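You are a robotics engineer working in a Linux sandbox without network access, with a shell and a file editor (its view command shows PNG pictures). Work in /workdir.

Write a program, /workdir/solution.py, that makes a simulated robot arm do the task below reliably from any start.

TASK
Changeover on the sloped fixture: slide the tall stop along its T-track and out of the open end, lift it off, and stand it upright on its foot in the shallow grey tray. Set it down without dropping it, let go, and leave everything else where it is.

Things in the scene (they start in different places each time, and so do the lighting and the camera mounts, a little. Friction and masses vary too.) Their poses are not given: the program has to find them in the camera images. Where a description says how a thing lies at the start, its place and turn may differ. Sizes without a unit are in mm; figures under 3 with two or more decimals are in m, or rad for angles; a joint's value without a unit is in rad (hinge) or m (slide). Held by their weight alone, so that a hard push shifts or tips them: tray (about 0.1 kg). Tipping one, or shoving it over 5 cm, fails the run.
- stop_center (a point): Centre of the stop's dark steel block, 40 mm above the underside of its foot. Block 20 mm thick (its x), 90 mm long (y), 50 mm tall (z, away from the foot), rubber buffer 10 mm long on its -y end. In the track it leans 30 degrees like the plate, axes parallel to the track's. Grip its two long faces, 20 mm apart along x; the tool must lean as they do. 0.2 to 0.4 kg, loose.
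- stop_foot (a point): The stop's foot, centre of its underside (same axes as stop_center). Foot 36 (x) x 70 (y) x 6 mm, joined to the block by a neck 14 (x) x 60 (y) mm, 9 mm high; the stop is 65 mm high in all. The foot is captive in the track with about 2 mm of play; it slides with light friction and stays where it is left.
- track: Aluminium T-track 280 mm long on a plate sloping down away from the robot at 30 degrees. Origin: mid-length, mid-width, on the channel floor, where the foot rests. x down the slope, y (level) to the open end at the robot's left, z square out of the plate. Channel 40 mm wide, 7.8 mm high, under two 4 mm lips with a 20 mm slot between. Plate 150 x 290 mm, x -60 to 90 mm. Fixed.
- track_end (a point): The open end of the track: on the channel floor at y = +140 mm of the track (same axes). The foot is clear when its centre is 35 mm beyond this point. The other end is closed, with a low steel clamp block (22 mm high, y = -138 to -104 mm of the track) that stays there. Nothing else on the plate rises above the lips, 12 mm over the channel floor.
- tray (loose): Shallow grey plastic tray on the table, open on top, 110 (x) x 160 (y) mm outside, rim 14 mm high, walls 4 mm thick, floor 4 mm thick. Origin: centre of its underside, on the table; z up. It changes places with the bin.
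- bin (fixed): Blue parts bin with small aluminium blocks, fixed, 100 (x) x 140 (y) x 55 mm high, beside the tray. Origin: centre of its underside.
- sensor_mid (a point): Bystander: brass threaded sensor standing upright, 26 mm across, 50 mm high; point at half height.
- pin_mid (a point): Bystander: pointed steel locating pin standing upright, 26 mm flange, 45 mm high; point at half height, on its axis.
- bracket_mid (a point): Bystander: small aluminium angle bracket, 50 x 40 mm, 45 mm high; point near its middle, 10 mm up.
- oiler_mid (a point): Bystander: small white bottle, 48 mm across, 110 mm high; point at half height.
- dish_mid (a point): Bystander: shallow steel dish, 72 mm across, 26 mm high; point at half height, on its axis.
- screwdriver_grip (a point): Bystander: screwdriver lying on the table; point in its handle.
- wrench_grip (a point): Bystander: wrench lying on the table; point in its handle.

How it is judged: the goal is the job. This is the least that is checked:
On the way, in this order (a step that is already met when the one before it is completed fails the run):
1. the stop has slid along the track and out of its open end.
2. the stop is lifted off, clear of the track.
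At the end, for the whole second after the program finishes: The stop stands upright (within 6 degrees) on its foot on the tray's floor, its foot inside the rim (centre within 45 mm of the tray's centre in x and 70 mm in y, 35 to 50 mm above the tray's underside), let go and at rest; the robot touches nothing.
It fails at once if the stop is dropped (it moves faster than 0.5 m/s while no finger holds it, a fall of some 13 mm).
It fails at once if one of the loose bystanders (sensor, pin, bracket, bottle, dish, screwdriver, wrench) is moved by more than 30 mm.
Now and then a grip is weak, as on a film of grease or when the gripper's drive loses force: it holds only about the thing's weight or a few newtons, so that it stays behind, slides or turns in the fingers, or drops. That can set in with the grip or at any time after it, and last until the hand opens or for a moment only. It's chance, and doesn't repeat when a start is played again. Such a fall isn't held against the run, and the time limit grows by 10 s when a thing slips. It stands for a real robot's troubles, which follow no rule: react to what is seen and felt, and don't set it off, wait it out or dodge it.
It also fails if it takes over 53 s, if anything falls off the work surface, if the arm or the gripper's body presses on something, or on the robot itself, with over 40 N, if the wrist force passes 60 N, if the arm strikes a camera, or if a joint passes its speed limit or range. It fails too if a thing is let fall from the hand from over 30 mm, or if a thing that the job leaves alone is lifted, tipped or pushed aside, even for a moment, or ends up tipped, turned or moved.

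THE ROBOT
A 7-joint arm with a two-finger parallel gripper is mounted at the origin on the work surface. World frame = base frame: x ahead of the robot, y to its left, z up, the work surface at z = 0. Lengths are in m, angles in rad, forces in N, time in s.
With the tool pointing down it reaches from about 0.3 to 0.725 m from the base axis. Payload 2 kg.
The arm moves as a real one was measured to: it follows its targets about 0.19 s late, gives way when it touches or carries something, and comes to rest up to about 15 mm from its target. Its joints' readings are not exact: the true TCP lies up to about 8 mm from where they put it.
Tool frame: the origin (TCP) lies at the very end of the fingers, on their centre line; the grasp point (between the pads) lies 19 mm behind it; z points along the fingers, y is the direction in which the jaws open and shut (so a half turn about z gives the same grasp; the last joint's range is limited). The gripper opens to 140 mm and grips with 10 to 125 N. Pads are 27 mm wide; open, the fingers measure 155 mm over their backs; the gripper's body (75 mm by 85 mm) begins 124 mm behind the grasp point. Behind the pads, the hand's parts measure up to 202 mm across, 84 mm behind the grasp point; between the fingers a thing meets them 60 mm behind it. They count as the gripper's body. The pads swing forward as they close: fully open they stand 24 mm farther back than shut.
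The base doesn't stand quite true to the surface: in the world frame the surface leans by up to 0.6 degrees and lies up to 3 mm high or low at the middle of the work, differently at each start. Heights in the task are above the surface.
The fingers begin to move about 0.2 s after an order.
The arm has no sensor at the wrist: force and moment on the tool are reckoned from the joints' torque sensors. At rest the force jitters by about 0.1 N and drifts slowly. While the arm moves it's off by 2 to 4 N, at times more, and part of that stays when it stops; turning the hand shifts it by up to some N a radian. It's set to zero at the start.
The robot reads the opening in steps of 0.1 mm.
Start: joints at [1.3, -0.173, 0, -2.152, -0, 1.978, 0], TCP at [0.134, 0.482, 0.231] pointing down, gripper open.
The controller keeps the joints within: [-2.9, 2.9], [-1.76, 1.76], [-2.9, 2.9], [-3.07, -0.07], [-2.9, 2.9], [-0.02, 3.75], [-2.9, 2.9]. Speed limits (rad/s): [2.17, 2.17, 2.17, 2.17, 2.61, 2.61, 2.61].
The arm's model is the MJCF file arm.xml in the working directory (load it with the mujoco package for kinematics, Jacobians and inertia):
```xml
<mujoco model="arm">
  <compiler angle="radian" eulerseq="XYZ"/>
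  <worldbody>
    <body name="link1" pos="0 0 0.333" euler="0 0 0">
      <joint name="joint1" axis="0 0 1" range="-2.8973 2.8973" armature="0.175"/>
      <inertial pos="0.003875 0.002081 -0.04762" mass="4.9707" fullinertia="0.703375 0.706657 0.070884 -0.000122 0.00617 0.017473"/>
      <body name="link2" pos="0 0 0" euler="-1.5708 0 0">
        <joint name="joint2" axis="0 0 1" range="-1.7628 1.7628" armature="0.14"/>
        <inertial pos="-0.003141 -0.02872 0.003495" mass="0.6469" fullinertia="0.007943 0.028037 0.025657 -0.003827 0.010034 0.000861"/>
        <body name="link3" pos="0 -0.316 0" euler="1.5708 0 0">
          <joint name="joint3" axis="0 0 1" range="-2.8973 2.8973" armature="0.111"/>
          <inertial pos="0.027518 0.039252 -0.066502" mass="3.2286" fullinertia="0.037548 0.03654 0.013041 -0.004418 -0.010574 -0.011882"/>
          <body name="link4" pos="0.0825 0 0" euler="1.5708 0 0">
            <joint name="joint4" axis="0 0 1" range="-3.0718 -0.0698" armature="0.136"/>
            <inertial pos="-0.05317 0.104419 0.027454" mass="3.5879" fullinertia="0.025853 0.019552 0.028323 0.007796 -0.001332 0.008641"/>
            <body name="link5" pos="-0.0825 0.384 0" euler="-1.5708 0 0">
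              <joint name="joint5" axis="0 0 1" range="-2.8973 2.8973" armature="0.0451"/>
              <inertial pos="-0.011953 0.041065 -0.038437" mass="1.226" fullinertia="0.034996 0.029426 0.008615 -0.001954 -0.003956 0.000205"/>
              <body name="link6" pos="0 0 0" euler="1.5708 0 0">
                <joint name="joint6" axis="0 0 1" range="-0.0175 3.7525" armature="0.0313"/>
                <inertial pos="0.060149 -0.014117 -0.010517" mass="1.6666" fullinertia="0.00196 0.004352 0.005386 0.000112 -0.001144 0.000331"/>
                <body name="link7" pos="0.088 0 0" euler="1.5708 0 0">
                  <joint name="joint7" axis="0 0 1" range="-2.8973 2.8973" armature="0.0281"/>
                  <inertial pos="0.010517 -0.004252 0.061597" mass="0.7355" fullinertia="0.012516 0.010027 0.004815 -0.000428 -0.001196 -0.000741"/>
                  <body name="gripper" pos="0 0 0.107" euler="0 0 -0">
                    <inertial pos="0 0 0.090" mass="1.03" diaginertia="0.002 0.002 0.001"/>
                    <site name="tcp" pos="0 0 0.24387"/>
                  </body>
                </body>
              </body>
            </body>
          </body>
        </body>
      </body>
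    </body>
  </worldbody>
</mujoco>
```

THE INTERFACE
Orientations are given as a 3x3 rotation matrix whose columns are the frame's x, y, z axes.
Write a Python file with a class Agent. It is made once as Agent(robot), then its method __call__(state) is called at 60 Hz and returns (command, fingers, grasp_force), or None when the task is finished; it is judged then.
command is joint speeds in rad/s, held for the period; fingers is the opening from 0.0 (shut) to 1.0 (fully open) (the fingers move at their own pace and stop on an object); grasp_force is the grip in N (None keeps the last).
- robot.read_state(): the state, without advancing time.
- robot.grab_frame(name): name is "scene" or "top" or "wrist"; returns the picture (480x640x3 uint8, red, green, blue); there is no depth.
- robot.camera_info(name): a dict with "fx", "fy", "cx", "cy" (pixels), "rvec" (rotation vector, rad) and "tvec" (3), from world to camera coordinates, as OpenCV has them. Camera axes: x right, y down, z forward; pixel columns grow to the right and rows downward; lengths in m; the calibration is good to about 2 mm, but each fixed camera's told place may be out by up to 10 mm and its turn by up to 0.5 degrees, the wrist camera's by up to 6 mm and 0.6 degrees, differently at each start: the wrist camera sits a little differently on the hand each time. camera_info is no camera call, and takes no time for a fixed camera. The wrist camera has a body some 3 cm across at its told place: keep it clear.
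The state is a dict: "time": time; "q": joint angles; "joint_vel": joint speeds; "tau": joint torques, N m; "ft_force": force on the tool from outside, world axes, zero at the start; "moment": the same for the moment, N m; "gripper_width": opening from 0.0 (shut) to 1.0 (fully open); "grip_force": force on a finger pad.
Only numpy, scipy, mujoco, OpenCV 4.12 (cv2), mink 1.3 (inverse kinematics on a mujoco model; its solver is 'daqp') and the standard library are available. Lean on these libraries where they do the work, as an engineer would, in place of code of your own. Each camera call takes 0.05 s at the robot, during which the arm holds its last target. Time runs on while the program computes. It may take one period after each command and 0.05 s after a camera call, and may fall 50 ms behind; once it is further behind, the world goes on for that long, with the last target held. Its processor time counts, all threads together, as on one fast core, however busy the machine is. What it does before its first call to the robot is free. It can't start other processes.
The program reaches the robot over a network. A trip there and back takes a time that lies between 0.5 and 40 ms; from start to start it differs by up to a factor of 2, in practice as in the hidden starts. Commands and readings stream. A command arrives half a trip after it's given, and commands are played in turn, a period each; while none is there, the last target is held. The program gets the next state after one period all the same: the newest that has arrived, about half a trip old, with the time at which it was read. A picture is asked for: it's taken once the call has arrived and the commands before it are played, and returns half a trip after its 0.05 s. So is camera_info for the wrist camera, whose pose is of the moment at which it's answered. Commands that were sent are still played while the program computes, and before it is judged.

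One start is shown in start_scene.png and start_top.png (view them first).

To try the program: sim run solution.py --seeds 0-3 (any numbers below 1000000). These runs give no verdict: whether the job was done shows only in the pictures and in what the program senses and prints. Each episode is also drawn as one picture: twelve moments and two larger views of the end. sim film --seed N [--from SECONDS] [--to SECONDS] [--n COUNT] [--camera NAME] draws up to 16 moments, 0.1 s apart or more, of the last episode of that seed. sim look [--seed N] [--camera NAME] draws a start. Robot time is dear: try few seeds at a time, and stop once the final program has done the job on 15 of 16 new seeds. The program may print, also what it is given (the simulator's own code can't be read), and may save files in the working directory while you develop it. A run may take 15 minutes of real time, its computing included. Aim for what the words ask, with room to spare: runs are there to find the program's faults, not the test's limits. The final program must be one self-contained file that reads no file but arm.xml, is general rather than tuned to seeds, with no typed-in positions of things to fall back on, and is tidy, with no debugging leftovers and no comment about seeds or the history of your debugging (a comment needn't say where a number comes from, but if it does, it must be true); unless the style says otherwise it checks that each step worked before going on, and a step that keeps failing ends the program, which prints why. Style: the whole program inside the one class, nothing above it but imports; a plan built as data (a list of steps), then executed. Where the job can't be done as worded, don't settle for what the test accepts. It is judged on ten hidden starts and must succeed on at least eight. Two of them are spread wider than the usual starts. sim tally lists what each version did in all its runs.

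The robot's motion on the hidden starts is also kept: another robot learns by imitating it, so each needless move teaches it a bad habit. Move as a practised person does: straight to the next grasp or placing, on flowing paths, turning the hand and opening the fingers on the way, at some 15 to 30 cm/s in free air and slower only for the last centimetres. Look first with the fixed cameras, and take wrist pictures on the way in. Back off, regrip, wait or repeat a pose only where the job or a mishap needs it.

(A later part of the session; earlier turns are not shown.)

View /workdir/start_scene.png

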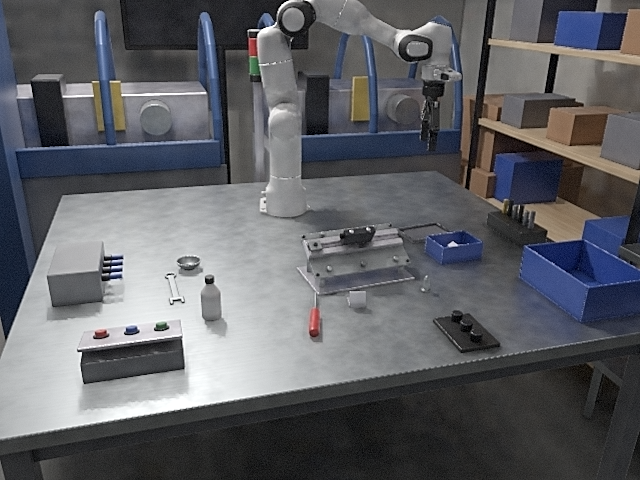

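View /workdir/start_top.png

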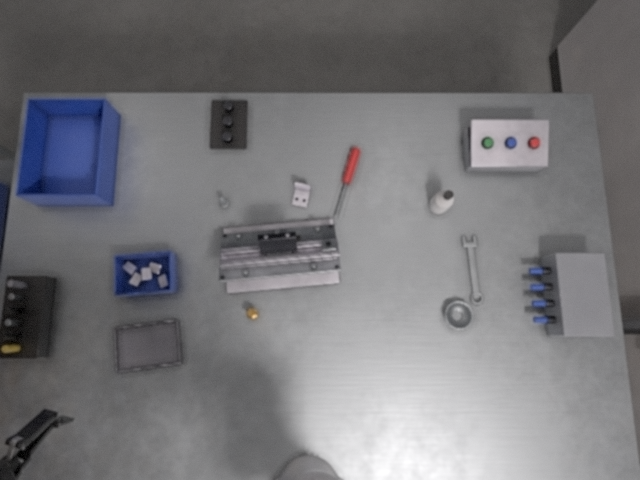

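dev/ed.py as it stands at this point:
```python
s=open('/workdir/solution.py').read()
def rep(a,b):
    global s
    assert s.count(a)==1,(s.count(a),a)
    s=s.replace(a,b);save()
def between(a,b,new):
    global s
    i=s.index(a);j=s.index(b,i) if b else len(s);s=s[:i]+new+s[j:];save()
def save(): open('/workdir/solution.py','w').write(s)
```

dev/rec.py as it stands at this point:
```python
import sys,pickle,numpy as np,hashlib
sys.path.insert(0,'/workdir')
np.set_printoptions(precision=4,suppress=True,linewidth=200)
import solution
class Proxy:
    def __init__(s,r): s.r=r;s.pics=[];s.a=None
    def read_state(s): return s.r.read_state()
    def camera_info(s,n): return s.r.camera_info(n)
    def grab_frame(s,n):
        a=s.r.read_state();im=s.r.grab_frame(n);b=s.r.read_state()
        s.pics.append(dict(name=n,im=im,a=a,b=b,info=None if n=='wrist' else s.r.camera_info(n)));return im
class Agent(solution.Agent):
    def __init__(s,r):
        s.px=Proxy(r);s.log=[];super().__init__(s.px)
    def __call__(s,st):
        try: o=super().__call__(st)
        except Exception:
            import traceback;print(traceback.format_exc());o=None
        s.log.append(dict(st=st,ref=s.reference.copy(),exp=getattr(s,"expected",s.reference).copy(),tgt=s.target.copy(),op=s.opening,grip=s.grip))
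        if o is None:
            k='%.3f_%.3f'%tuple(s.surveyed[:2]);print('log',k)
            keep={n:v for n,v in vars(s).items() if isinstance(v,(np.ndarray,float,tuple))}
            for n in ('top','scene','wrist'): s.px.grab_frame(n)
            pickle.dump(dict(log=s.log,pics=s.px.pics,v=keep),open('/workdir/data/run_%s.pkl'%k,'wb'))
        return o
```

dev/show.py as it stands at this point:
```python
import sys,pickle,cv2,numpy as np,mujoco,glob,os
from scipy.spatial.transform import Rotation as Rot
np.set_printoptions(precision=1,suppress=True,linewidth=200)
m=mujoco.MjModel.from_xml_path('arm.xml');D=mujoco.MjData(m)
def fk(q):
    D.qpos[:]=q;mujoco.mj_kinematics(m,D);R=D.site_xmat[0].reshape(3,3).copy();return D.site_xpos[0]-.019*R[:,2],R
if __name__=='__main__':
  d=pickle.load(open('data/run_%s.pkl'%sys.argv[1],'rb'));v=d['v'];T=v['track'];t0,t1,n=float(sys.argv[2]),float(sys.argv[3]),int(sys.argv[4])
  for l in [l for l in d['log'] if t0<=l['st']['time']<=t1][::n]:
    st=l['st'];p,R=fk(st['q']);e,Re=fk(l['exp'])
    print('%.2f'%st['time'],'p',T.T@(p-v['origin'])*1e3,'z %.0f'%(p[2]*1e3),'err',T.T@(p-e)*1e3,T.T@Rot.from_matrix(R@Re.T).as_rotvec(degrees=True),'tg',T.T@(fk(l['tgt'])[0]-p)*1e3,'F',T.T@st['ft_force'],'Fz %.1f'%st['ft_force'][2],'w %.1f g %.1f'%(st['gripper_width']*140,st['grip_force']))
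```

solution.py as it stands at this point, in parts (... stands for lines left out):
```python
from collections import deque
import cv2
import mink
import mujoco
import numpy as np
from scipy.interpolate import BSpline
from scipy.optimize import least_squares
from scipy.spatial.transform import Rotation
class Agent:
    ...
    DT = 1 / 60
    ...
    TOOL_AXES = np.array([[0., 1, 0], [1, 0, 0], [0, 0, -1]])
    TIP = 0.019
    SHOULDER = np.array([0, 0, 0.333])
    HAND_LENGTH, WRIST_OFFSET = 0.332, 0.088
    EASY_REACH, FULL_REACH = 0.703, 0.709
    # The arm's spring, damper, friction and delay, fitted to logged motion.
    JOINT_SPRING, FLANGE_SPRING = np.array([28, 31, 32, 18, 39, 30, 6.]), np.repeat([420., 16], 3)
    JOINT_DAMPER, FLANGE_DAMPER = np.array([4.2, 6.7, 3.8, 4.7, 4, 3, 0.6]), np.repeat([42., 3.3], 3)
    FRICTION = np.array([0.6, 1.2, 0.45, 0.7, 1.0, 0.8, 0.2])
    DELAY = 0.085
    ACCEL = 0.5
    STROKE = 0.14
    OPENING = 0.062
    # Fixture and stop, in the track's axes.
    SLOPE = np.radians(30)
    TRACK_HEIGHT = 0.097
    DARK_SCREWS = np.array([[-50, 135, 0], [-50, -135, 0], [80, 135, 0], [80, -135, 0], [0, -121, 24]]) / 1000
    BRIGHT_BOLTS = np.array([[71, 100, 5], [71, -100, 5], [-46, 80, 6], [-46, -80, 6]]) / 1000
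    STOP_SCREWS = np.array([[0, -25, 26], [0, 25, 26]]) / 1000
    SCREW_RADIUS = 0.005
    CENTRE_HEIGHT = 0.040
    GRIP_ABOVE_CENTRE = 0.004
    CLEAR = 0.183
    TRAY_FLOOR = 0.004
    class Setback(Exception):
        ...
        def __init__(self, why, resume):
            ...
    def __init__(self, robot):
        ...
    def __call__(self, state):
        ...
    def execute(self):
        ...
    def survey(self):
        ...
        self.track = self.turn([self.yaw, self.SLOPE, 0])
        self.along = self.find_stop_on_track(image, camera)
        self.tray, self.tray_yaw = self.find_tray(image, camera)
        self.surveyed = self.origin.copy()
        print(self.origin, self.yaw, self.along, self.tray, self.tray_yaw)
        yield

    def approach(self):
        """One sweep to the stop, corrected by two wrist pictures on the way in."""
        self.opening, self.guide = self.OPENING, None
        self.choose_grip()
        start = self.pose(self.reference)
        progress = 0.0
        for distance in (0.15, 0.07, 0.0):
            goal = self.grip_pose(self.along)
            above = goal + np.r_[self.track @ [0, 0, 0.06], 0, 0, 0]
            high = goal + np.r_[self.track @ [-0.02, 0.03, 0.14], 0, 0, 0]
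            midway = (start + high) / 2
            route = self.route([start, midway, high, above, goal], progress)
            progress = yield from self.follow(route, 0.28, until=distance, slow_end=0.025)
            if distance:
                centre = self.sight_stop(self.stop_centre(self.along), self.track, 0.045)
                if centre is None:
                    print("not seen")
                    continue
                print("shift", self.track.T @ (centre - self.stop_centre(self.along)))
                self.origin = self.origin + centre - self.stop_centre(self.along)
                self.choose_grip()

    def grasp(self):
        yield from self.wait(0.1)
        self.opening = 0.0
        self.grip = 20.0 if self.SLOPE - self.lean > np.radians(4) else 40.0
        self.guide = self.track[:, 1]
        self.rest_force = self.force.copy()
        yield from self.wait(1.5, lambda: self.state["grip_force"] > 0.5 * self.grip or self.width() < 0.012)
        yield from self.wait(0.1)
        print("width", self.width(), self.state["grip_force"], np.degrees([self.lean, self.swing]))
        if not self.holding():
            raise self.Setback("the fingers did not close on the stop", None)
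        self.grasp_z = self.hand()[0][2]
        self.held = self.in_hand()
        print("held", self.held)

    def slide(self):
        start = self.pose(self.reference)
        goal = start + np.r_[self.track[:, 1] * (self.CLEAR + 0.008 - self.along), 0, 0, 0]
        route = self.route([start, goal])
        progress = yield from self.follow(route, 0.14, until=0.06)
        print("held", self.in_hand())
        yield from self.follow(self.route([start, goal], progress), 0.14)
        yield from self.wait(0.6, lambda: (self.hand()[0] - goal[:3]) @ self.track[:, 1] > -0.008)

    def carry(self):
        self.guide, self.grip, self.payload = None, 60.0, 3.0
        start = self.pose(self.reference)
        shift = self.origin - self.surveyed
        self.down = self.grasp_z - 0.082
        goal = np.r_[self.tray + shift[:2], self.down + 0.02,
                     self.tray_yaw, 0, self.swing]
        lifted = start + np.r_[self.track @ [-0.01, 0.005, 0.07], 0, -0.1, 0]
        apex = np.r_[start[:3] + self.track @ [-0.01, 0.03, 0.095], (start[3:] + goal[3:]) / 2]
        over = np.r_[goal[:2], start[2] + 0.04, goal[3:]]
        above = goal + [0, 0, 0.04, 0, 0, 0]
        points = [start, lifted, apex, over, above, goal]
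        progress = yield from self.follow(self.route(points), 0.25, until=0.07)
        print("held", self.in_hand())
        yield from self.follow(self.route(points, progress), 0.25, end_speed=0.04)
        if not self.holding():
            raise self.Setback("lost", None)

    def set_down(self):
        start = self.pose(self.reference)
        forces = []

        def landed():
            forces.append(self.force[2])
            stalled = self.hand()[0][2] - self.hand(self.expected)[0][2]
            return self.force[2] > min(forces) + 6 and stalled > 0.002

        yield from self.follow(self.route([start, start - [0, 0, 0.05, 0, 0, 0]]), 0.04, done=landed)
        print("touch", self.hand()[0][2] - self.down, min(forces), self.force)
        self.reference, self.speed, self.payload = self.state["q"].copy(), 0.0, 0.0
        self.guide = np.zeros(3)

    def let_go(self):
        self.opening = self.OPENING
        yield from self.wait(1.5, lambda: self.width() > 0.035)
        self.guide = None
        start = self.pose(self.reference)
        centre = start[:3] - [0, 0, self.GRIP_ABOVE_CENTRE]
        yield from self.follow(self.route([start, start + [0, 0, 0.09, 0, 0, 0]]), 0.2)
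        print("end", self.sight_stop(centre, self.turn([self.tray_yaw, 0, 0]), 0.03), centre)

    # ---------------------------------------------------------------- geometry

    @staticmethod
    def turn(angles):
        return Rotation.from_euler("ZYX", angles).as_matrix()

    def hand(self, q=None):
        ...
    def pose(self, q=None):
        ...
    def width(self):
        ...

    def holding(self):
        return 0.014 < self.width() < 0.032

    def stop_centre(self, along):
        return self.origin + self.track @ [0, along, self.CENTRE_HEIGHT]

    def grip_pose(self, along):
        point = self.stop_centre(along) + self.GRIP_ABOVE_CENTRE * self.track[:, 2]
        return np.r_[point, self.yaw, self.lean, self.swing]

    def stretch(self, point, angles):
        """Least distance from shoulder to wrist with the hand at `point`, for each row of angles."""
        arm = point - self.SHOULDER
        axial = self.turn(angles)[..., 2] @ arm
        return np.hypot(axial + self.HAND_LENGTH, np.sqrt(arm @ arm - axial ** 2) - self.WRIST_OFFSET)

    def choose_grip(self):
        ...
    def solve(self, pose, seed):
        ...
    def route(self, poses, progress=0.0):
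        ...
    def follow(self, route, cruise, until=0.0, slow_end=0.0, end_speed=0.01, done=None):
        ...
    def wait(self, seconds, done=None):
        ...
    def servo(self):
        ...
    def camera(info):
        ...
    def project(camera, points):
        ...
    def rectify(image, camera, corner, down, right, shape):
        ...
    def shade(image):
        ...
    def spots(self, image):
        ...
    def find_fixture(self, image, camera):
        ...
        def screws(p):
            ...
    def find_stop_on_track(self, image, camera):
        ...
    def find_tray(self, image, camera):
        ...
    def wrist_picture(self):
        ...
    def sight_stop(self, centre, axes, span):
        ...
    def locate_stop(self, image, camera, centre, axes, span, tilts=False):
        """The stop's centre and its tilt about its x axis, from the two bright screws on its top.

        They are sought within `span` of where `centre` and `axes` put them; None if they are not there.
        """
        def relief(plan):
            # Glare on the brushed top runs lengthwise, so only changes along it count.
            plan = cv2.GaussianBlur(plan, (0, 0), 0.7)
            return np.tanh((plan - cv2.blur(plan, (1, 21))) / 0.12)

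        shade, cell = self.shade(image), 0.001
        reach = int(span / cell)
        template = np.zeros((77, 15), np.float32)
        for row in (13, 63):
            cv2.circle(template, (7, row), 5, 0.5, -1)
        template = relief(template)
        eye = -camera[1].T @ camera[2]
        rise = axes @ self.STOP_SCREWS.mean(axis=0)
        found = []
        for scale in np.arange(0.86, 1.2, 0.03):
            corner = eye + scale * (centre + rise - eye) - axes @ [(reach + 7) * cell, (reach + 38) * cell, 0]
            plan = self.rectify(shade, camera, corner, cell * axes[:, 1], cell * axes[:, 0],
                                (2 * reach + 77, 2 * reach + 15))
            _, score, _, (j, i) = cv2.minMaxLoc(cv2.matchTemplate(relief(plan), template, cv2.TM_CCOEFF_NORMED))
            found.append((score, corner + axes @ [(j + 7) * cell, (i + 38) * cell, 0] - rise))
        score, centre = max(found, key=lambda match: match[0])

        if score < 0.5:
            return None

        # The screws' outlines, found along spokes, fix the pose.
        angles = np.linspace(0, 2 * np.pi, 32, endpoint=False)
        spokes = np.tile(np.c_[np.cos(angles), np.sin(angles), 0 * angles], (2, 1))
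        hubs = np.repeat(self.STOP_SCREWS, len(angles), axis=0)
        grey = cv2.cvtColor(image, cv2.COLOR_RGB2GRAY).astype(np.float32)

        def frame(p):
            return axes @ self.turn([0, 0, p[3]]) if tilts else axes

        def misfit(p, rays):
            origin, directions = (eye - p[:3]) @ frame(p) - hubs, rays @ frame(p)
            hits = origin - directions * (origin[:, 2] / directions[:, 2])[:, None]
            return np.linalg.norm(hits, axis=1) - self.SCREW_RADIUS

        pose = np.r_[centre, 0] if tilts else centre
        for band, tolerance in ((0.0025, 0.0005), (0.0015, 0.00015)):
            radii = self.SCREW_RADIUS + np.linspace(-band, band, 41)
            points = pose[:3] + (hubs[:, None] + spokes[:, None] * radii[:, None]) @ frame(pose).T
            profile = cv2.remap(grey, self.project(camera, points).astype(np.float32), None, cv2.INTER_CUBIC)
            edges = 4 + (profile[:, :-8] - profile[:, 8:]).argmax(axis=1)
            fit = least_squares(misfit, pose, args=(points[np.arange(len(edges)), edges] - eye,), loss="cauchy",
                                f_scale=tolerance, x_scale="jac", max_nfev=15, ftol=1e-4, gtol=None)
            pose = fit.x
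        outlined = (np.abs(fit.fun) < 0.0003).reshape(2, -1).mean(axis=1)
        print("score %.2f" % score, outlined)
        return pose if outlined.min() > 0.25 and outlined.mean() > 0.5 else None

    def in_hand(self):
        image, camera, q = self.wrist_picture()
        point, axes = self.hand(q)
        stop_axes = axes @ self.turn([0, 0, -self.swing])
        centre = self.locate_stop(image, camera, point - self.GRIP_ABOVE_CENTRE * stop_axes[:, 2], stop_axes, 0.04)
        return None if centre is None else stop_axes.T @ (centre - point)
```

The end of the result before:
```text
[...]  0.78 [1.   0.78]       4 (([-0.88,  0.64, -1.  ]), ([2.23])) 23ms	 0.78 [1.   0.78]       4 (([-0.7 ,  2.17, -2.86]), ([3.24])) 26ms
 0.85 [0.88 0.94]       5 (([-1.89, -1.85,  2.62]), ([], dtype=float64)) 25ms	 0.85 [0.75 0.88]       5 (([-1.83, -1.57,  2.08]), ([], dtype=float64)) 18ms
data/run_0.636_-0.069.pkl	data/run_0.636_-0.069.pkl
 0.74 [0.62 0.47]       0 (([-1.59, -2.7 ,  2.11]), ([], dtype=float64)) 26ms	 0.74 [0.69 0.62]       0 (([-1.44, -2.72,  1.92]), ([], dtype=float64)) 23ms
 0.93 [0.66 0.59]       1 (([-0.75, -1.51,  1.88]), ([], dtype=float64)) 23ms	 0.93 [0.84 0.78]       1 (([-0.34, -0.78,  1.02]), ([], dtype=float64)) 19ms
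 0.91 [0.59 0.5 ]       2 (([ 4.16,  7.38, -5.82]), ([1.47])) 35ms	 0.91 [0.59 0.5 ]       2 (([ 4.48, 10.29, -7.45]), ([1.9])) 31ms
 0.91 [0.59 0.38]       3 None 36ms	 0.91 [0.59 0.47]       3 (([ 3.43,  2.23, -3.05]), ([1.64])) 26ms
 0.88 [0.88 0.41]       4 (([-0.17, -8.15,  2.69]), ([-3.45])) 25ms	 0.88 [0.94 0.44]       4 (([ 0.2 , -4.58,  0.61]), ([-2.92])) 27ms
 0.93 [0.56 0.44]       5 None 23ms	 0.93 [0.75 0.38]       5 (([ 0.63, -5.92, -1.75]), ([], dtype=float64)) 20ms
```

```bash
cd /workdir; python - <<'E'
import sys;sys.path.insert(0,'dev')
from ed import *
rep('''            return axes @ self.turn([0, 0, p[3]]) if tilts else axes
''','''            return axes @ cv2.Rodrigues(np.array([p[4] if tilts else 0, 0, p[3]]))[0]
''')
rep("pose = np.r_[centre, 0] if tilts else centre","pose = np.r_[centre, 0, 0] if tilts else np.r_[centre, 0]")
rep('''        print("score %.2f" % score, outlined)
        return pose if outlined.min() > 0.25 and outlined.mean() > 0.5 else None
''','''        print("score %.2f" % score, outlined)
        return (pose[:3], frame(pose)) if outlined.min() > 0.25 and outlined.mean() > 0.45 else None
''')
rep("The stop's centre and its tilt about its x axis, from","The stop's centre and axes, from")
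between("    def in_hand",None,'''    def in_hand(self):
        """The stop's centre and axes in the hand's frame, or None."""
        image, camera, q = self.wrist_picture()
        point, axes = self.hand(q)
        offset, turn = self.held
        seen = self.locate_stop(image, camera, point + axes @ offset, axes @ turn, 0.045, tilts=True)
        return seen and (axes.T @ (seen[0] - point), axes.T @ seen[1])

    def check_hold(self):
        """Looks whether the stop has moved in the fingers; updates `held` and returns how far."""
        seen = self.in_hand()
        if seen is None:
            return None
        before, after = (offset + self.STOP_SCREWS @ turn.T for offset, turn in (self.first_seen, seen))
        eye = -self.mount[1].T @ self.mount[2]
        sight = (before[0] - eye) / np.linalg.norm(before[0] - eye)
        moved = np.linalg.norm(np.cross(after[0] - before[0], sight))
        print("moved %.1f" % (moved * 1000), self.held[1].T @ (seen[0] - self.first_seen[0]) * 1000,
              Rotation.from_matrix(self.first_seen[1].T @ seen[1]).as_rotvec(degrees=True))
        return moved
''')
between("    def approach(self):","    # -------",'''    def approach(self):
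        """One sweep to the stop, corrected by two wrist pictures on the way in."""
        self.opening, self.guide = self.OPENING, None
        self.choose_grip()
        start = self.pose(self.reference)
        progress, sightings = 0.0, 0
        for distance in (0.15, 0.075, 0.0):
            goal = self.grip_pose()
            above = goal + np.r_[self.track @ [0, 0, 0.065], 0, 0, 0]
            high = goal + np.r_[self.track @ [-0.01, 0.03, 0.135], 0, 0, 0]
            route = self.route([start, (start + high) / 2, high, above, goal], progress)
            progress = yield from self.follow(route, 0.28, until=distance, slow_end=0.02)
            seen = distance and self.sight_stop(self.stop_centre(self.along), self.track, 0.045)
            if seen:
                sightings += 1
                print("shift", self.track.T @ (seen[0] - self.stop_centre(self.along)))
                self.origin = self.origin + seen[0] - self.stop_centre(self.along)
                self.choose_grip()

    def grasp(self):
        yield from self.wait(0.05)
        self.opening = 0.0
        self.grip = 20.0 if self.SLOPE - self.lean > np.radians(4) else 40.0
        self.guide = self.track[:, 1]
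        yield from self.wait(1.2, lambda: self.state["grip_force"] > 0.6 * self.grip and self.holding())
        point, axes = self.hand()
        self.held = axes.T @ self.track[:, 2] * -self.GRIP_ABOVE_CENTRE, self.turn([0, 0, -self.swing])
        self.grasp_z = point[2]
        self.first_seen = self.in_hand()
        print("width", self.width(), self.state["grip_force"], np.degrees([self.lean, self.swing]), self.first_seen and self.held[1].T @ self.first_seen[0])
        if not self.holding():
            raise self.Setback("the fingers did not close on the stop", None)

    def slide(self):
        start = self.pose(self.reference)
        poses = start + np.outer(np.linspace(0, self.CLEAR + 0.008 - self.along, 6), np.r_[self.track[:, 1], 0, 0, 0])
        progress = 0.0
        for distance in (0.06, 0.0):
            progress = yield from self.follow(self.route(poses, progress), 0.15, until=distance, end_speed=0.05,
                                              done=lambda: not self.holding())
            if not self.holding():
                raise self.Setback("lost in slide", None)
            self.check_hold()
        yield from self.wait(0.8, lambda: (self.hand()[0] - poses[-1, :3]) @ self.track[:, 1] > -0.008)

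    def carry(self):
        self.guide, self.grip, self.payload = None, 60.0, 3.0
        start = self.pose(self.reference)
        shift = self.origin - self.surveyed
        self.down = self.grasp_z - 0.078
        goal = np.r_[self.tray + shift[:2], self.down + 0.014, self.tray_yaw, 0, self.swing]
        lifted = start + np.r_[self.track @ [-0.005, 0.005, 0.07], 0, -0.1, 0]
        apex = np.r_[start[:3] + self.track @ [-0.01, 0.03, 0.1], (start[3:] + goal[3:]) / 2]
        over = np.r_[goal[:2], start[2] + 0.04, goal[3:]]
        above = goal + [0, 0, 0.04, 0, 0, 0]
        poses = [start, lifted, apex, over, above, goal]
        progress = yield from self.follow(self.route(poses), 0.25, until=0.07, done=lambda: not self.holding())
        if not self.holding():
            raise self.Setback("lost", None)
        self.check_hold()
        yield from self.follow(self.route(poses, progress), 0.25, end_speed=0.04)
        if not self.holding():
            raise self.Setback("lost", None)

    def set_down(self):
        start = self.pose(self.reference)
        forces = []

        def landed():
            forces.append(self.force[2])
            stalled = self.hand()[0][2] - self.hand(self.expected)[0][2]
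            return self.force[2] > min(forces) + 5 and stalled > 0.002

        yield from self.follow(self.route([start, start - [0, 0, 0.05, 0, 0, 0]]), 0.04, done=landed)
        print("touch", self.hand()[0][2] - self.down, min(forces), self.force)
        self.reference, self.speed, self.payload = self.state["q"].copy(), 0.0, 0.0
        self.guide = np.zeros(3)

    def let_go(self):
        self.opening = self.OPENING
        yield from self.wait(1.5, lambda: self.width() > 0.03)
        self.guide = None
        start = self.pose(self.reference)
        centre = start[:3] - [0, 0, self.GRIP_ABOVE_CENTRE]
        yield from self.follow(self.route([start, start + [0, 0, 0.09, 0, 0, 0]]), 0.2)
        seen = self.sight_stop(centre, self.turn([self.tray_yaw, 0, 0]), 0.03)
        print("end", seen and seen[0], centre)

''')
between("    def grip_pose","    def stretch",'''    def grip_pose(self):
        # A swung or less leaning hand has a finger corner nearer the lips, so it grips higher.
        rise = self.GRIP_ABOVE_CENTRE + 0.03 * (self.SLOPE - self.lean) + 0.004 * abs(self.swing)
        return np.r_[self.stop_centre(self.along) + rise * self.track[:, 2], self.yaw, self.lean, self.swing]

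''')
rep("OPENING = 0.062","OPENING = 0.056")
E
cat > dev/sum.sh <<'E'
grep -v -E "drawn|printed:|(survey|approach|grasp|slide|carry|set down|let go)$" | sed 's/peaks (.*): //' | tr -s ' ' | paste -s -d'|' | sed 's/seed \([0-9]*\):/\n\nSEED \1:/g'
E
rm -f data/old/*.x; sim run dev/rec.py --seeds 10-17 | bash dev/sum.sh
```

```text


SEED 10: ran (13.01 s, 0.09 s of it while the program computed)| {'wrist_N': 7.3, 'joint_speed': 0.48}| [0.6086 0.0072 0.097 ] -0.14006957380451307 -0.04100000000000001 [0.3789 0.4262] -0.05235987755982989| score 0.53 [0.2812 0.9688]| shift [ 0.0118 -0.005 0.006 ]| score 0.86 [0.9688 0.75 ]| shift [ 0.0032 0.0024 -0.0071]| score 0.75 [0.9375 0.5312]| width 0.019157999999999998 38.60950456393766 [27. 28.] [ 0.0043 -0.002 -0.0036]| score 0.78 [0.9688 0.4688]| moved 1.5 [-0.345 -5.7282 3.0571] [-0.0621 -0.0006 0.3123]| score 0.80 [0.9688 0.4375]| moved 1.4 [-0.4464 -6.381 3.4008] [-0.4773 -0.0034 0.3609]| score 0.76 [0.9062 0.5 ]| moved 1.4 [-0.3209 -4.4619 2.1269] [0.0815 0.0002 0.6087]| touch 0.001649107977035727 -4.877079985368893 [-2.3734 -0.03 0.1348]| score 0.86 [1. 0.7812]| end [0.4018 0.4206 0.0521] [0.3945 0.4244 0.0499]| The stop stands in the tray.| log 0.609_0.007|

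SEED 11: ran (12.41 s, 0.1 s of it while the program computed)| {'wrist_N': 7.71, 'joint_speed': 0.56}| [ 0.5307 -0.1849 0.097 ] -0.18498411679754245 0.03899999999999998 [0.383 0.2178] 0.10471975511965978| score 0.79 [0.3438 0.5625]| shift [ 0.0118 -0.0062 0.0128]| score 0.87 [0.5 0.4688]| shift [ 0.0036 -0.0012 -0.007 ]| score 0.70 [0.9375 0.9062]| width 0.018746000000000002 42.99696743488312 [30. 0.] [-0.0014 0.0052 -0.0123]| score 0.71 [0.9062 0.9062]| moved 0.0 [-0.0361 -0.3651 0.5072] [-0.3298 -0.0008 -0.0516]| score 0.73 [0.9375 0.9375]| moved 0.0 [-0.0291 -0.5351 0.7559] [-0.5121 -0.003 -0.1412]| score 0.80 [1. 0.875]| moved 0.0 [-0.1185 -1.0401 1.4815] [-0.9756 -0.0034 -0.1852]| touch -0.005996925697496908 -2.903983265544183 [-0.6301 -0.9017 3.0964]| score 0.95 [1. 0.8438]| end [0.3985 0.2096 0.0437] [0.4016 0.2089 0.0436]| The stop stands in the tray.| log 0.531_-0.185|

SEED 12: ran (11.27 s, 0.09 s of it while the program computed)| {'wrist_N': 5.18, 'joint_speed': 0.41}| [0.437 0.0786 0.097 ] -0.132231188596409 -0.031000000000000014 [0.44 0.41] 0.0| score 0.94 [0.9688 0.8125]| shift [ 0.0095 -0.0153 0.0066]| score 0.93 [1. 0.8438]| shift [ 0.0007 -0.0005 -0.0022]| score 0.88 [1. 0.7812]| width 0.018746000000000002 41.446493268013 [30. 0.] [ 0.0014 0.0025 -0.007 ]| score 0.88 [1. 0.8438]| moved 0.0 [-0.0095 -0.1582 0.2053] [-0.1021 -0.0008 -0.0521]| score 0.89 [1. 0.7188]| moved 0.0 [-0.0122 -0.4127 0.5282] [-0.373 -0.0013 -0.0789]| score 0.90 [0.9375 0.7188]| moved 0.1 [ 0.2704 1.7033 -2.5337] [1.7759 0.0048 0.2583]| touch -0.0014807416326065859 -3.442660481602589 [-2.0008 -1.4944 1.7203]| score 0.93 [1. 0.875]| end [0.4521 0.3927 0.0505] [0.4507 0.3924 0.0502]| The stop stands in the tray.| log 0.437_0.079|

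SEED 13: ran (11.48 s, 0.09 s of it while the program computed)| {'wrist_N': 4.7, 'joint_speed': 0.55}| [ 0.5175 -0.0945 0.097 ] -0.09328949538306676 0.03899999999999998 [0.484 0.2611] 0.10471975511965978| score 0.93 [0.9688 0.9062]| shift [-0.001 -0.0167 0.0008]| score 0.93 [0.9688 1. ]| shift [ 0.0001 0.0013 -0.0018]| score 0.84 [0.9688 0.9688]| width 0.018746000000000002 41.86500012874603 [30. 0.] [-0.0028 0.0005 -0.0059]| score 0.83 [1. 0.9688]| moved 0.1 [-0.0166 -0.3707 0.5912] [-0.3272 -0.0001 0.0427]| score 0.84 [1. 1.]| moved 0.0 [-0.0206 -0.4173 0.5702] [-0.4246 -0.0002 -0.0286]| score 0.86 [1. 1.]| moved 0.1 [ 0.4875 4.2778 -5.9341] [4.2326 0.0017 0.2561]| touch -0.0019670703953217905 -2.860781691845029 [ 1.3064 -1.0838 2.2158]| score 0.90 [0.7188 1. ]| end [0.4815 0.244 0.0523] [0.4829 0.2457 0.0518]| The stop stands in the tray.| log 0.517_-0.094|

SEED 14: ran (12.97 s, 0.07 s of it while the program computed)| {'wrist_N': 8.34, 'joint_speed': 0.37}| [ 0.5193 -0.1928 0.097 ] 0.15019417558897388 0.003000000000000002 [0.3163 0.3865] -0.15707963267948966| score 0.92 [0.6875 0.9688]| shift [ 0.0039 -0.0189 0.0012]| score 0.91 [0.7188 1. ]| shift [ 0.0007 0.0006 -0.001 ]| score 0.91 [1. 1.]| width 0.018848999999999998 40.16629457473755 [30. 0.] [-0.0002 0.002 -0.0108]| score 0.92 [1. 1.]| moved 0.0 [-0.0499 -0.3167 0.3602] [-0.3363 0.0003 -0.0535]| score 0.92 [1. 1.]| moved 0.0 [ 0.0039 0.0396 -0.1608] [-0.0239 -0.0004 -0.0157]| score 0.80 [1. 0.9688]| moved 0.1 [ 0.0646 -0.1272 0.0751] [-0.0583 0.0013 0.0249]| touch -0.007019279233677053 -2.924498815292014 [-1.6604 -0.7497 3.5148]| score 0.92 [0.9688 0.9375]| end [0.3267 0.3677 0.0458] [0.3257 0.3714 0.0458]| The stop stands in the tray.| log 0.519_-0.193|

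SEED 15: ran (12.69 s, 0.08 s of it while the program computed)| {'wrist_N': 8.48, 'joint_speed': 0.4}| [ 0.5449 -0.0819 0.097 ] -0.17884989882299382 -0.03900000000000001 [0.4025 0.4386] 0.10471975511965978| score 0.74 [0.5 0.5312]| shift [ 0.0138 -0.0182 0.0086]| score 0.83 [0.5625 0.4375]| shift [-0.0007 -0.0018 0.0066]| score 0.79 [1. 0.7188]| width 0.018128 41.37178838253021 [29.5 7. ] [ 0.0068 0.0053 -0.0211]| score 0.82 [1. 0.6562]| moved 4.0 [-0.0735 -4.216 -0.3147] [-0.0579 0.0043 0.1673]| score 0.83 [1. 0.6562]| moved 3.9 [-0.1991 -4.762 0.375 ] [-0.5098 0.0027 0.1634]| score 0.79 [1. 0.5312]| moved 4.2 [ 0.2105 -1.8516 -3.066 ] [2.1282 0.0234 0.6155]| touch 0.006357420624020463 -2.5623896739599554 [-2.7669 -0.399 2.5181]| score 0.91 [0.8438 0.625 ]| end [0.4295 0.4122 0.0576] [0.422 0.4146 0.0656]| The stop stands in the tray.| log 0.545_-0.082|

SEED 16: ran (12.52 s, 0.1 s of it while the program computed)| {'wrist_N': 5.75, 'joint_speed': 0.56}| [ 0.5217 -0.0296 0.097 ] -0.06523564243254731 -0.053000000000000005 [0.4505 0.2902] 0.05235987755982989| score 0.92 [1. 1.]| shift [0.0119 0.003 0.0092]| score 0.93 [1. 1.]| shift [ 0.0008 0.0005 -0.0016]| score 0.85 [1. 1.]| width 0.018848999999999998 39.91456747055054 [30. 0.] [ 0.0018 0.0018 -0.0078]| score 0.88 [1. 0.8438]| moved 0.0 [ 0.0396 -0.0828 0.1342] [-0.0939 -0.0036 -0.1433]| score 0.88 [1. 0.8438]| moved 0.0 [-0.0012 -0.4061 0.543 ] [-0.3769 -0.0034 -0.1793]| score 0.90 [1. 0.9062]| moved 0.1 [-0.2436 -2.2398 2.7816] [-2.2969 0.0027 -0.2559]| touch -0.0035634184954354553 -2.0404705562755865 [-1.164 -0.891 3.3818]| score 0.91 [1. 0.8125]| end [0.4703 0.2923 0.0527] [0.4676 0.2941 0.0508]| The stop stands in the tray.| log 0.522_-0.030|

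SEED 17: ran (11.91 s, 0.07 s of it while the program computed)| {'wrist_N': 5.11, 'joint_speed': 0.55}| [ 0.5249 -0.0233 0.097 ] -0.048206760163682146 -0.017000000000000015 [0.4356 0.2869] 0.05235987755982989| score 0.90 [1. 0.9688]| shift [ 0.0157 -0.0207 0.0112]| score 0.89 [1. 0.9062]| shift [ 0.002 0.0007 -0.0007]| score 0.75 [1. 0.7188]| width 0.018746000000000002 40.89724123477936 [30. 0.] [ 0.0012 -0.0032 -0.0043]| score 0.75 [1. 0.625]| moved 0.0 [ 0.0108 0.027 -0.0152] [ 0.027 0.0008 -0.0583]| score 0.75 [1. 0.625]| moved 0.0 [-0.097 -0.8046 1.0967] [-0.8871 -0.0032 -0.0649]| score 0.74 [1. 0.6875]| moved 0.2 [ 0.322 3.8945 -5.6687] [3.9332 0.0107 0.6064]| touch 0.00024080968043498074 -2.587043516449634 [-0.8689 0.1748 2.5683]| score 0.91 [0.9375 0.9688]| end [0.4611 0.2643 0.0548] [0.4591 0.2669 0.0558]| The stop stands in the tray.| log 0.525_-0.023|8 run
```

```bash
cd /workdir; python - <<'E'
import pickle,cv2,numpy as np,sys
sys.path.insert(0,'.');import solution
class R:
    def read_state(s): return {'q':np.zeros(7),'time':0}
a=solution.Agent(R());rows=[]
for k in ('0.545_-0.082','0.531_-0.185','0.609_0.007','0.522_-0.030'):
    d=pickle.load(open('data/run_%s.pkl'%k,'rb'));v=d['v'];P=[p for p in d['pics'] if p['name']=='wrist'];L=[]
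    for n,p in enumerate(P[:4]):
        q=p['b']['q']-.05*p['b']['joint_vel'];pt,ax=a.hand(q);K,Rm,t=v['mount'];cam=(K,Rm@ax.T,t-Rm@ax.T@pt)
        c=v['origin']+v['track']@[0,v['along'],.066] if n<2 else pt+v['track']@[0,0,.015]
        u=a.project(cam,c);L.append(cv2.resize(cv2.getRectSubPix(p['im'],(80,150),tuple(u)),None,fx=3,fy=3,interpolation=cv2.INTER_CUBIC))
    rows.append(np.hstack(L))
cv2.imwrite('pics/m.png',np.vstack([np.hstack(rows[:2]),np.hstack(rows[2:])])[...,::-1])
E
python dev/show.py 0.545_-0.082 3 5.6 5
```

View /workdir/pics/m.png

```text
3.00 p [-82.9 119.4 145.1] z 271 err [-2.   0.1  1.1] [ 0.2 -0.   0.1] tg [ 41.8 -54.3   1.8] F [-1.5  0.7  1.4] Fz 2.0 w 56.0 g 0.0
3.08 p [-69.7  99.9 146.4] z 265 err [-1.8 -0.2  1.4] [ 0.1 -0.1  0. ] tg [ 38.8 -55.3  -5. ] F [-0.5 -0.4  0.7] Fz 0.9 w 56.0 g 0.0
3.24 p [-46.9  62.4 142.7] z 251 err [  4.9 -11.   -0.3] [0.  0.4 0. ] tg [ 24.5 -37.6  -8.2] F [-0.1  0.2 -0. ] Fz 0.0 w 56.0 g 0.0
3.33 p [-36.6  46.7 137.9] z 241 err [  7.9 -13.5  -2.5] [ 0.2  0.6 -0. ] tg [ 21.1 -38.1 -10.4] F [-0.1 -0.3 -0.6] Fz -0.4 w 56.0 g 0.0
3.41 p [-28.9  34.2 132.9] z 233 err [ 4.9 -6.1 -2.2] [ 0.   0.4 -0. ] tg [ 20.3 -37.3 -14.3] F [-1.   0.9 -0.2] Fz 0.4 w 56.0 g 0.0
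3.49 p [-21.7  21.8 127.8] z 225 err [ 2.   1.3 -0.1] [-0.2  0.2  0. ] tg [ 20.  -35.4 -19.7] F [-2.   1.3  0.8] Fz 1.7 w 56.0 g 0.0
3.66 p [ -8.7  -8.3 112.5] z 205 err [ 3.3 -4.7 -2.9] [0.4 0.4 0.1] tg [ 10.7 -10.6 -15.5] F [-1.9 -0.  -0.4] Fz 0.6 w 56.0 g 0.0
3.74 p [ -5.4 -20.5 103.9] z 196 err [ 2.5 -8.  -4.8] [0.9 0.6 0.1] tg [  7.3  -6.9 -21.8] F [-1.7 -1.4 -0.6] Fz 0.4 w 56.0 g 0.0
3.83 p [ -3.6 -27.6  97. ] z 189 err [ 0.1 -4.3 -0.4] [0.5 0.3 0.1] tg [  4.    1.4 -27.2] F [-2.3  0.   0.9] Fz 1.9 w 56.0 g 0.0
3.91 p [ -2.2 -30.6  89.5] z 182 err [-1.1  0.6  3.7] [ 0.1 -0.   0.1] tg [  1.8   2.3 -28. ] F [-1.2  0.3  1.3] Fz 1.7 w 56.0 g 0.0
3.99 p [ -0.9 -32.7  79.6] z 173 err [-1.2  2.8  4.3] [ 0.1 -0.2  0.1] tg [ -0.   -1.1 -24.7] F [-1.6 -0.3  0.5] Fz 1.2 w 56.0 g 0.0
4.08 p [ -0.3 -34.3  69.2] z 164 err [-0.9  3.2  2.2] [ 0.  -0.1  0.1] tg [ -1.4  -2.8 -21.2] F [-1.6 -0.4 -0.5] Fz 0.4 w 56.0 g 0.0
4.16 p [ -0.1 -34.1  60.3] z 156 err [-0.8  4.2 -0. ] [-0.   0.1  0.1] tg [ -2.5  -4.6 -18.2] F [-1.3 -0.1 -0.4] Fz 0.3 w 56.0 g 0.0
4.24 p [ -0.3 -33.6  52.9] z 149 err [-0.8  5.2 -1.2] [-0.   0.1  0.1] tg [ -2.8  -6.  -11.4] F [-1.5  0.3 -0.9] Fz -0.0 w 56.0 g 0.0
4.33 p [ -0.7 -33.1  46.6] z 144 err [-0.9  5.8 -2.4] [0.  0.2 0.1] tg [-2.5 -7.  -3.6] F [-1.8 -0.4 -0.9] Fz 0.1 w 56.0 g 0.0
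4.41 p [ -1.3 -33.1  42.5] z 141 err [-1.4  5.9 -3.9] [0.  0.4 0.1] tg [-1.6 -7.9  1.1] F [-1.7 -0.4 -0.8] Fz 0.1 w 56.0 g 0.0
4.49 p [ -1.7 -33.5  41.5] z 140 err [-1.7  5.5 -3.9] [0.  0.5 0.1] tg [-0.8 -8.3  2.5] F [-2.  -0.2 -0.5] Fz 0.6 w 56.0 g 0.0
4.58 p [ -1.7 -34.1  41.7] z 141 err [-1.7  4.8 -3.3] [0.  0.4 0. ] tg [-0.5 -8.5  2.5] F [-2.  -0.4 -0.6] Fz 0.5 w 48.1 g 0.0
4.66 p [ -1.8 -34.9  41.8] z 141 err [-1.8  4.1 -3. ] [ 0.   0.4 -0.1] tg [-0.4 -8.4  2.5] F [-2.  -0.2 -0.5] Fz 0.5 w 27.4 g 0.0
4.82 p [ -3.  -36.3  41.9] z 141 err [-2.9  2.7 -2.8] [ 0.1  0.5 -0.2] tg [ 0.6 -6.   2.4] F [-1.2  0.1 -2.6] Fz -1.6 w 18.1 g 41.4
4.90 p [ -3.8 -36.8  41.8] z 142 err [-3.8  2.  -3. ] [ 0.1  0.6 -0.2] tg [0.8 0.9 2.1] F [-4.1  0.7 -1.6] Fz 0.6 w 18.1 g 41.6
4.98 p [ -3.9 -36.8  41.7] z 142 err [-3.9  0.5 -3. ] [ 0.1  0.6 -0.2] tg [ 0.2 10.8  1.8] F [-3.3  0.3 -1.6] Fz 0.3 w 19.5 g 11.8
5.07 p [ -3.9 -36.3  41.8] z 142 err [-4.1 -3.1 -3. ] [ 0.   0.7 -0.1] tg [ 0.  23.1  1.6] F [-2.9 -1.3 -0.5] Fz 1.1 w 19.6 g 9.2
5.15 p [ -4.3 -33.8  42. ] z 142 err [-4.6 -7.9 -2.9] [-0.1  0.7  0. ] tg [ 0.4 34.1  1.2] F [-2.4 -2.   0. ] Fz 1.2 w 19.6 g 8.9
5.23 p [ -4.4 -28.   42.7] z 143 err [ -4.9 -12.3  -2.3] [-0.4  0.6  0.2] tg [ 0.6 42.   0.5] F [-2.5 -2.6 -1.6] Fz -0.1 w 18.0 g 43.0
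5.32 p [ -4.4 -16.9  42.9] z 143 err [ -5.1 -12.8  -2.2] [-0.5  0.5  0.3] tg [ 0.9 45.1  0.2] F [-1.7 -1.4 -1.9] Fz -0.8 w 18.0 g 43.0
5.40 p [-4.4 -3.  42.8] z 143 err [ -5.1 -11.   -2.2] [-0.6  0.5  0.4] tg [ 1.4 45.4  0.3] F [-1.8 -2.  -1.7] Fz -0.6 w 18.0 g 43.0
5.48 p [-4.3 12.4 42.9] z 143 err [-5.1 -8.  -2.1] [-0.6  0.4  0.5] tg [ 2.3 43.9  0.3] F [-2.4 -1.4 -0.4] Fz 0.8 w 18.0 g 43.1
5.57 p [-4.3 27.9 43.1] z 143 err [-5.  -4.9 -2. ] [-0.7  0.4  0.5] tg [ 3.7 41.9  0.5] F [-3.  -0.1 -0.1] Fz 1.4 w 18.0 g 43.2
```

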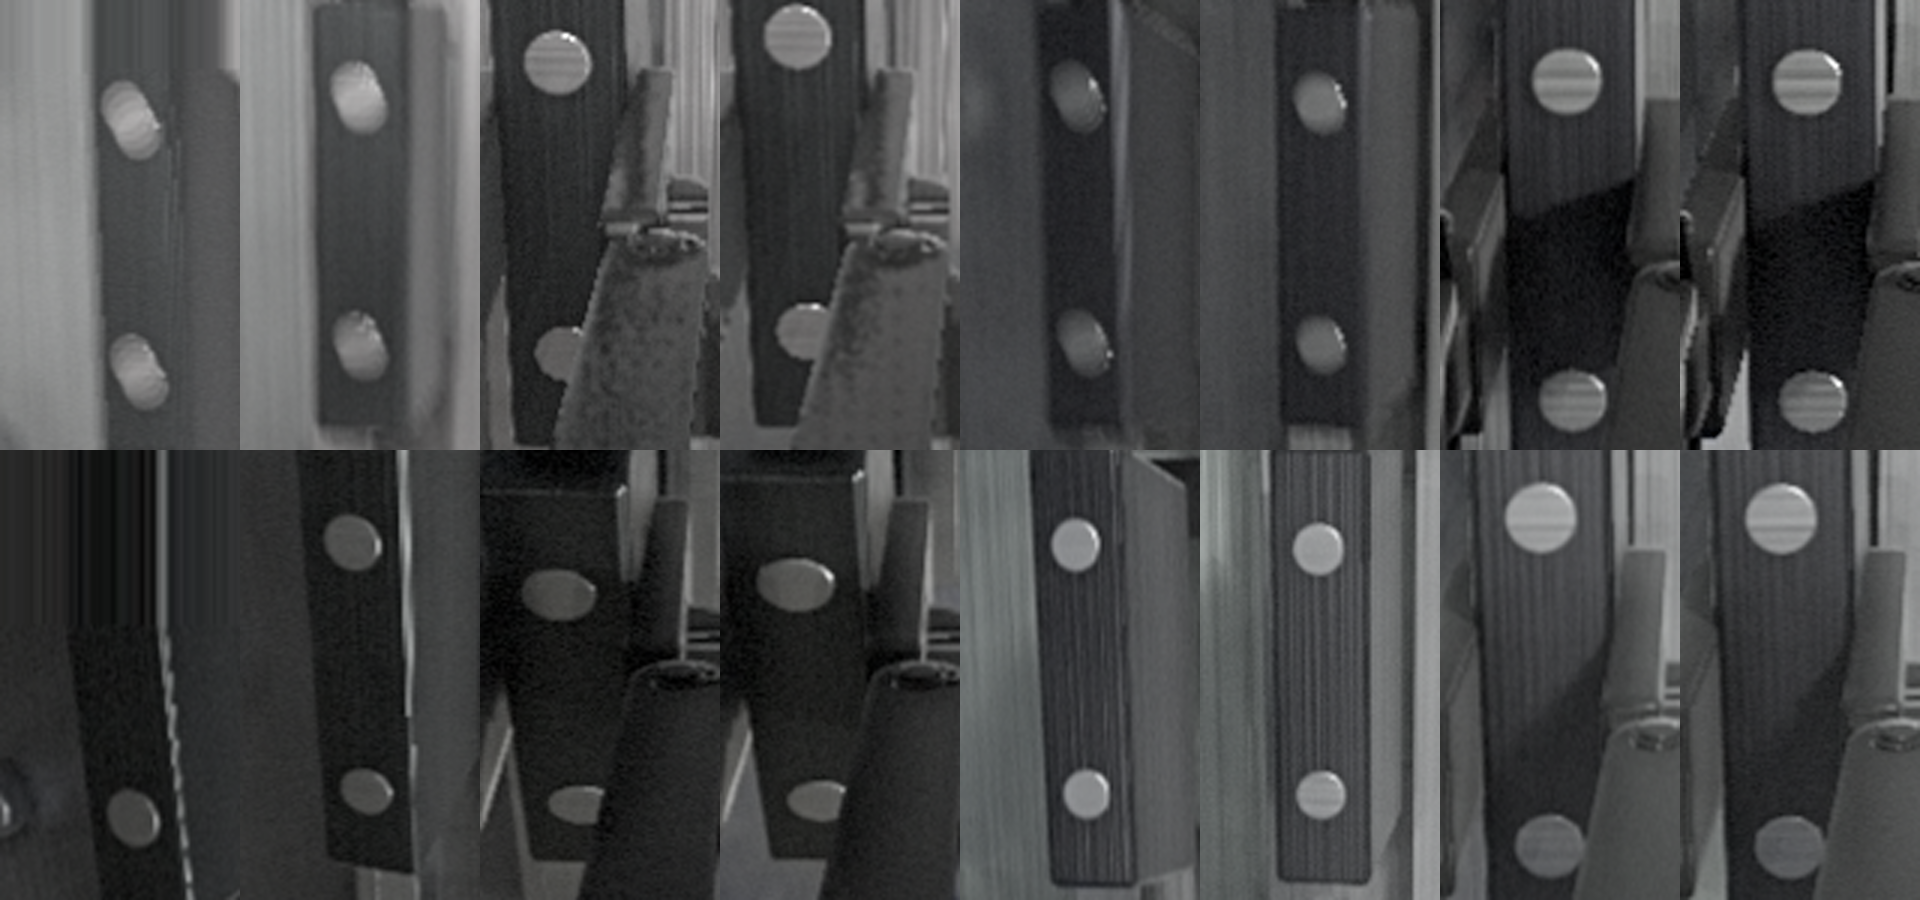

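```bash
cd /workdir; cat > dev/dips.py <<'E'
import pickle,glob,numpy as np,sys,os
for f in sorted(glob.glob('data/old/run*')+glob.glob('data/run*'),key=os.path.getmtime)[-int(sys.argv[1]):]:
    L=pickle.load(open(f,'rb'))['log'];t=np.array([l['st']['time'] for l in L]);g=np.array([l['st']['grip_force'] for l in L]);c=np.array([l['grip'] for l in L]);op=np.array([l['op'] for l in L]);w=np.array([l['st']['gripper_width']*140 for l in L])
    on=(op==0)&(t>t[np.argmax((op==0)&(w<26))]+.12);cmin=np.array([c[max(0,i-20):i+1].min() for i in range(len(c))]);low=on&(g<.75*cmin)
    print(f,'grip at %.2f'%t[on][0],' '.join('%.2f:%.0f/%.1f'%x for x in zip(t[low],g[low],w[low]))[:300])
E
python dev/dips.py 30
```

```text
data/old/run_0.547_-0.148.pkl grip at 4.85 
data/old/run_0.614_-0.056.pkl grip at 4.84 
data/old/run_0.525_0.013.pkl grip at 4.57 4.82:26/19.2 4.83:24/19.3 4.85:23/19.3 4.87:22/19.3 4.88:22/19.3 4.90:22/19.4 4.92:22/19.4 4.93:22/19.4 4.95:22/19.4 4.97:22/19.4 4.98:22/19.4 5.00:22/19.4
data/run_0.444_-0.024.pkl grip at 4.41 
data/run_0.615_-0.081.pkl grip at 5.00 6.78:14/20.8
data/run_0.636_-0.069.pkl grip at 5.06 
data/run_0.608_-0.018.pkl grip at 4.78 
data/run_0.517_-0.094.pkl grip at 4.67 
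data/run_0.437_0.079.pkl grip at 4.07 
data/run_0.531_-0.185.pkl grip at 4.91 
data/run_0.609_0.007.pkl grip at 4.72 4.85:28/19.4 4.87:20/19.6 4.88:17/19.7 4.90:16/19.7 4.92:15/19.7 4.93:14/19.7 4.95:14/19.7 4.97:14/19.7 4.98:14/19.7 5.00:14/19.7 5.02:14/19.7 5.03:14/19.7 5.05:14/19.7 5.07:14/19.7
data/run_0.519_-0.193.pkl grip at 5.01 
data/run_0.522_-0.030.pkl grip at 4.81 
data/run_0.525_-0.023.pkl grip at 4.53 
data/run_0.545_-0.082.pkl grip at 4.80 4.95:29/18.8 4.97:19/19.2 4.98:12/19.5 5.00:11/19.5 5.02:10/19.6 5.03:9/19.6 5.05:9/19.6 5.07:9/19.6 5.08:9/19.6 5.10:9/19.6 5.12:9/19.6 5.13:9/19.6 5.15:9/19.6 5.17:9/19.6 5.18:9/19.6 5.20:9/19.6
```

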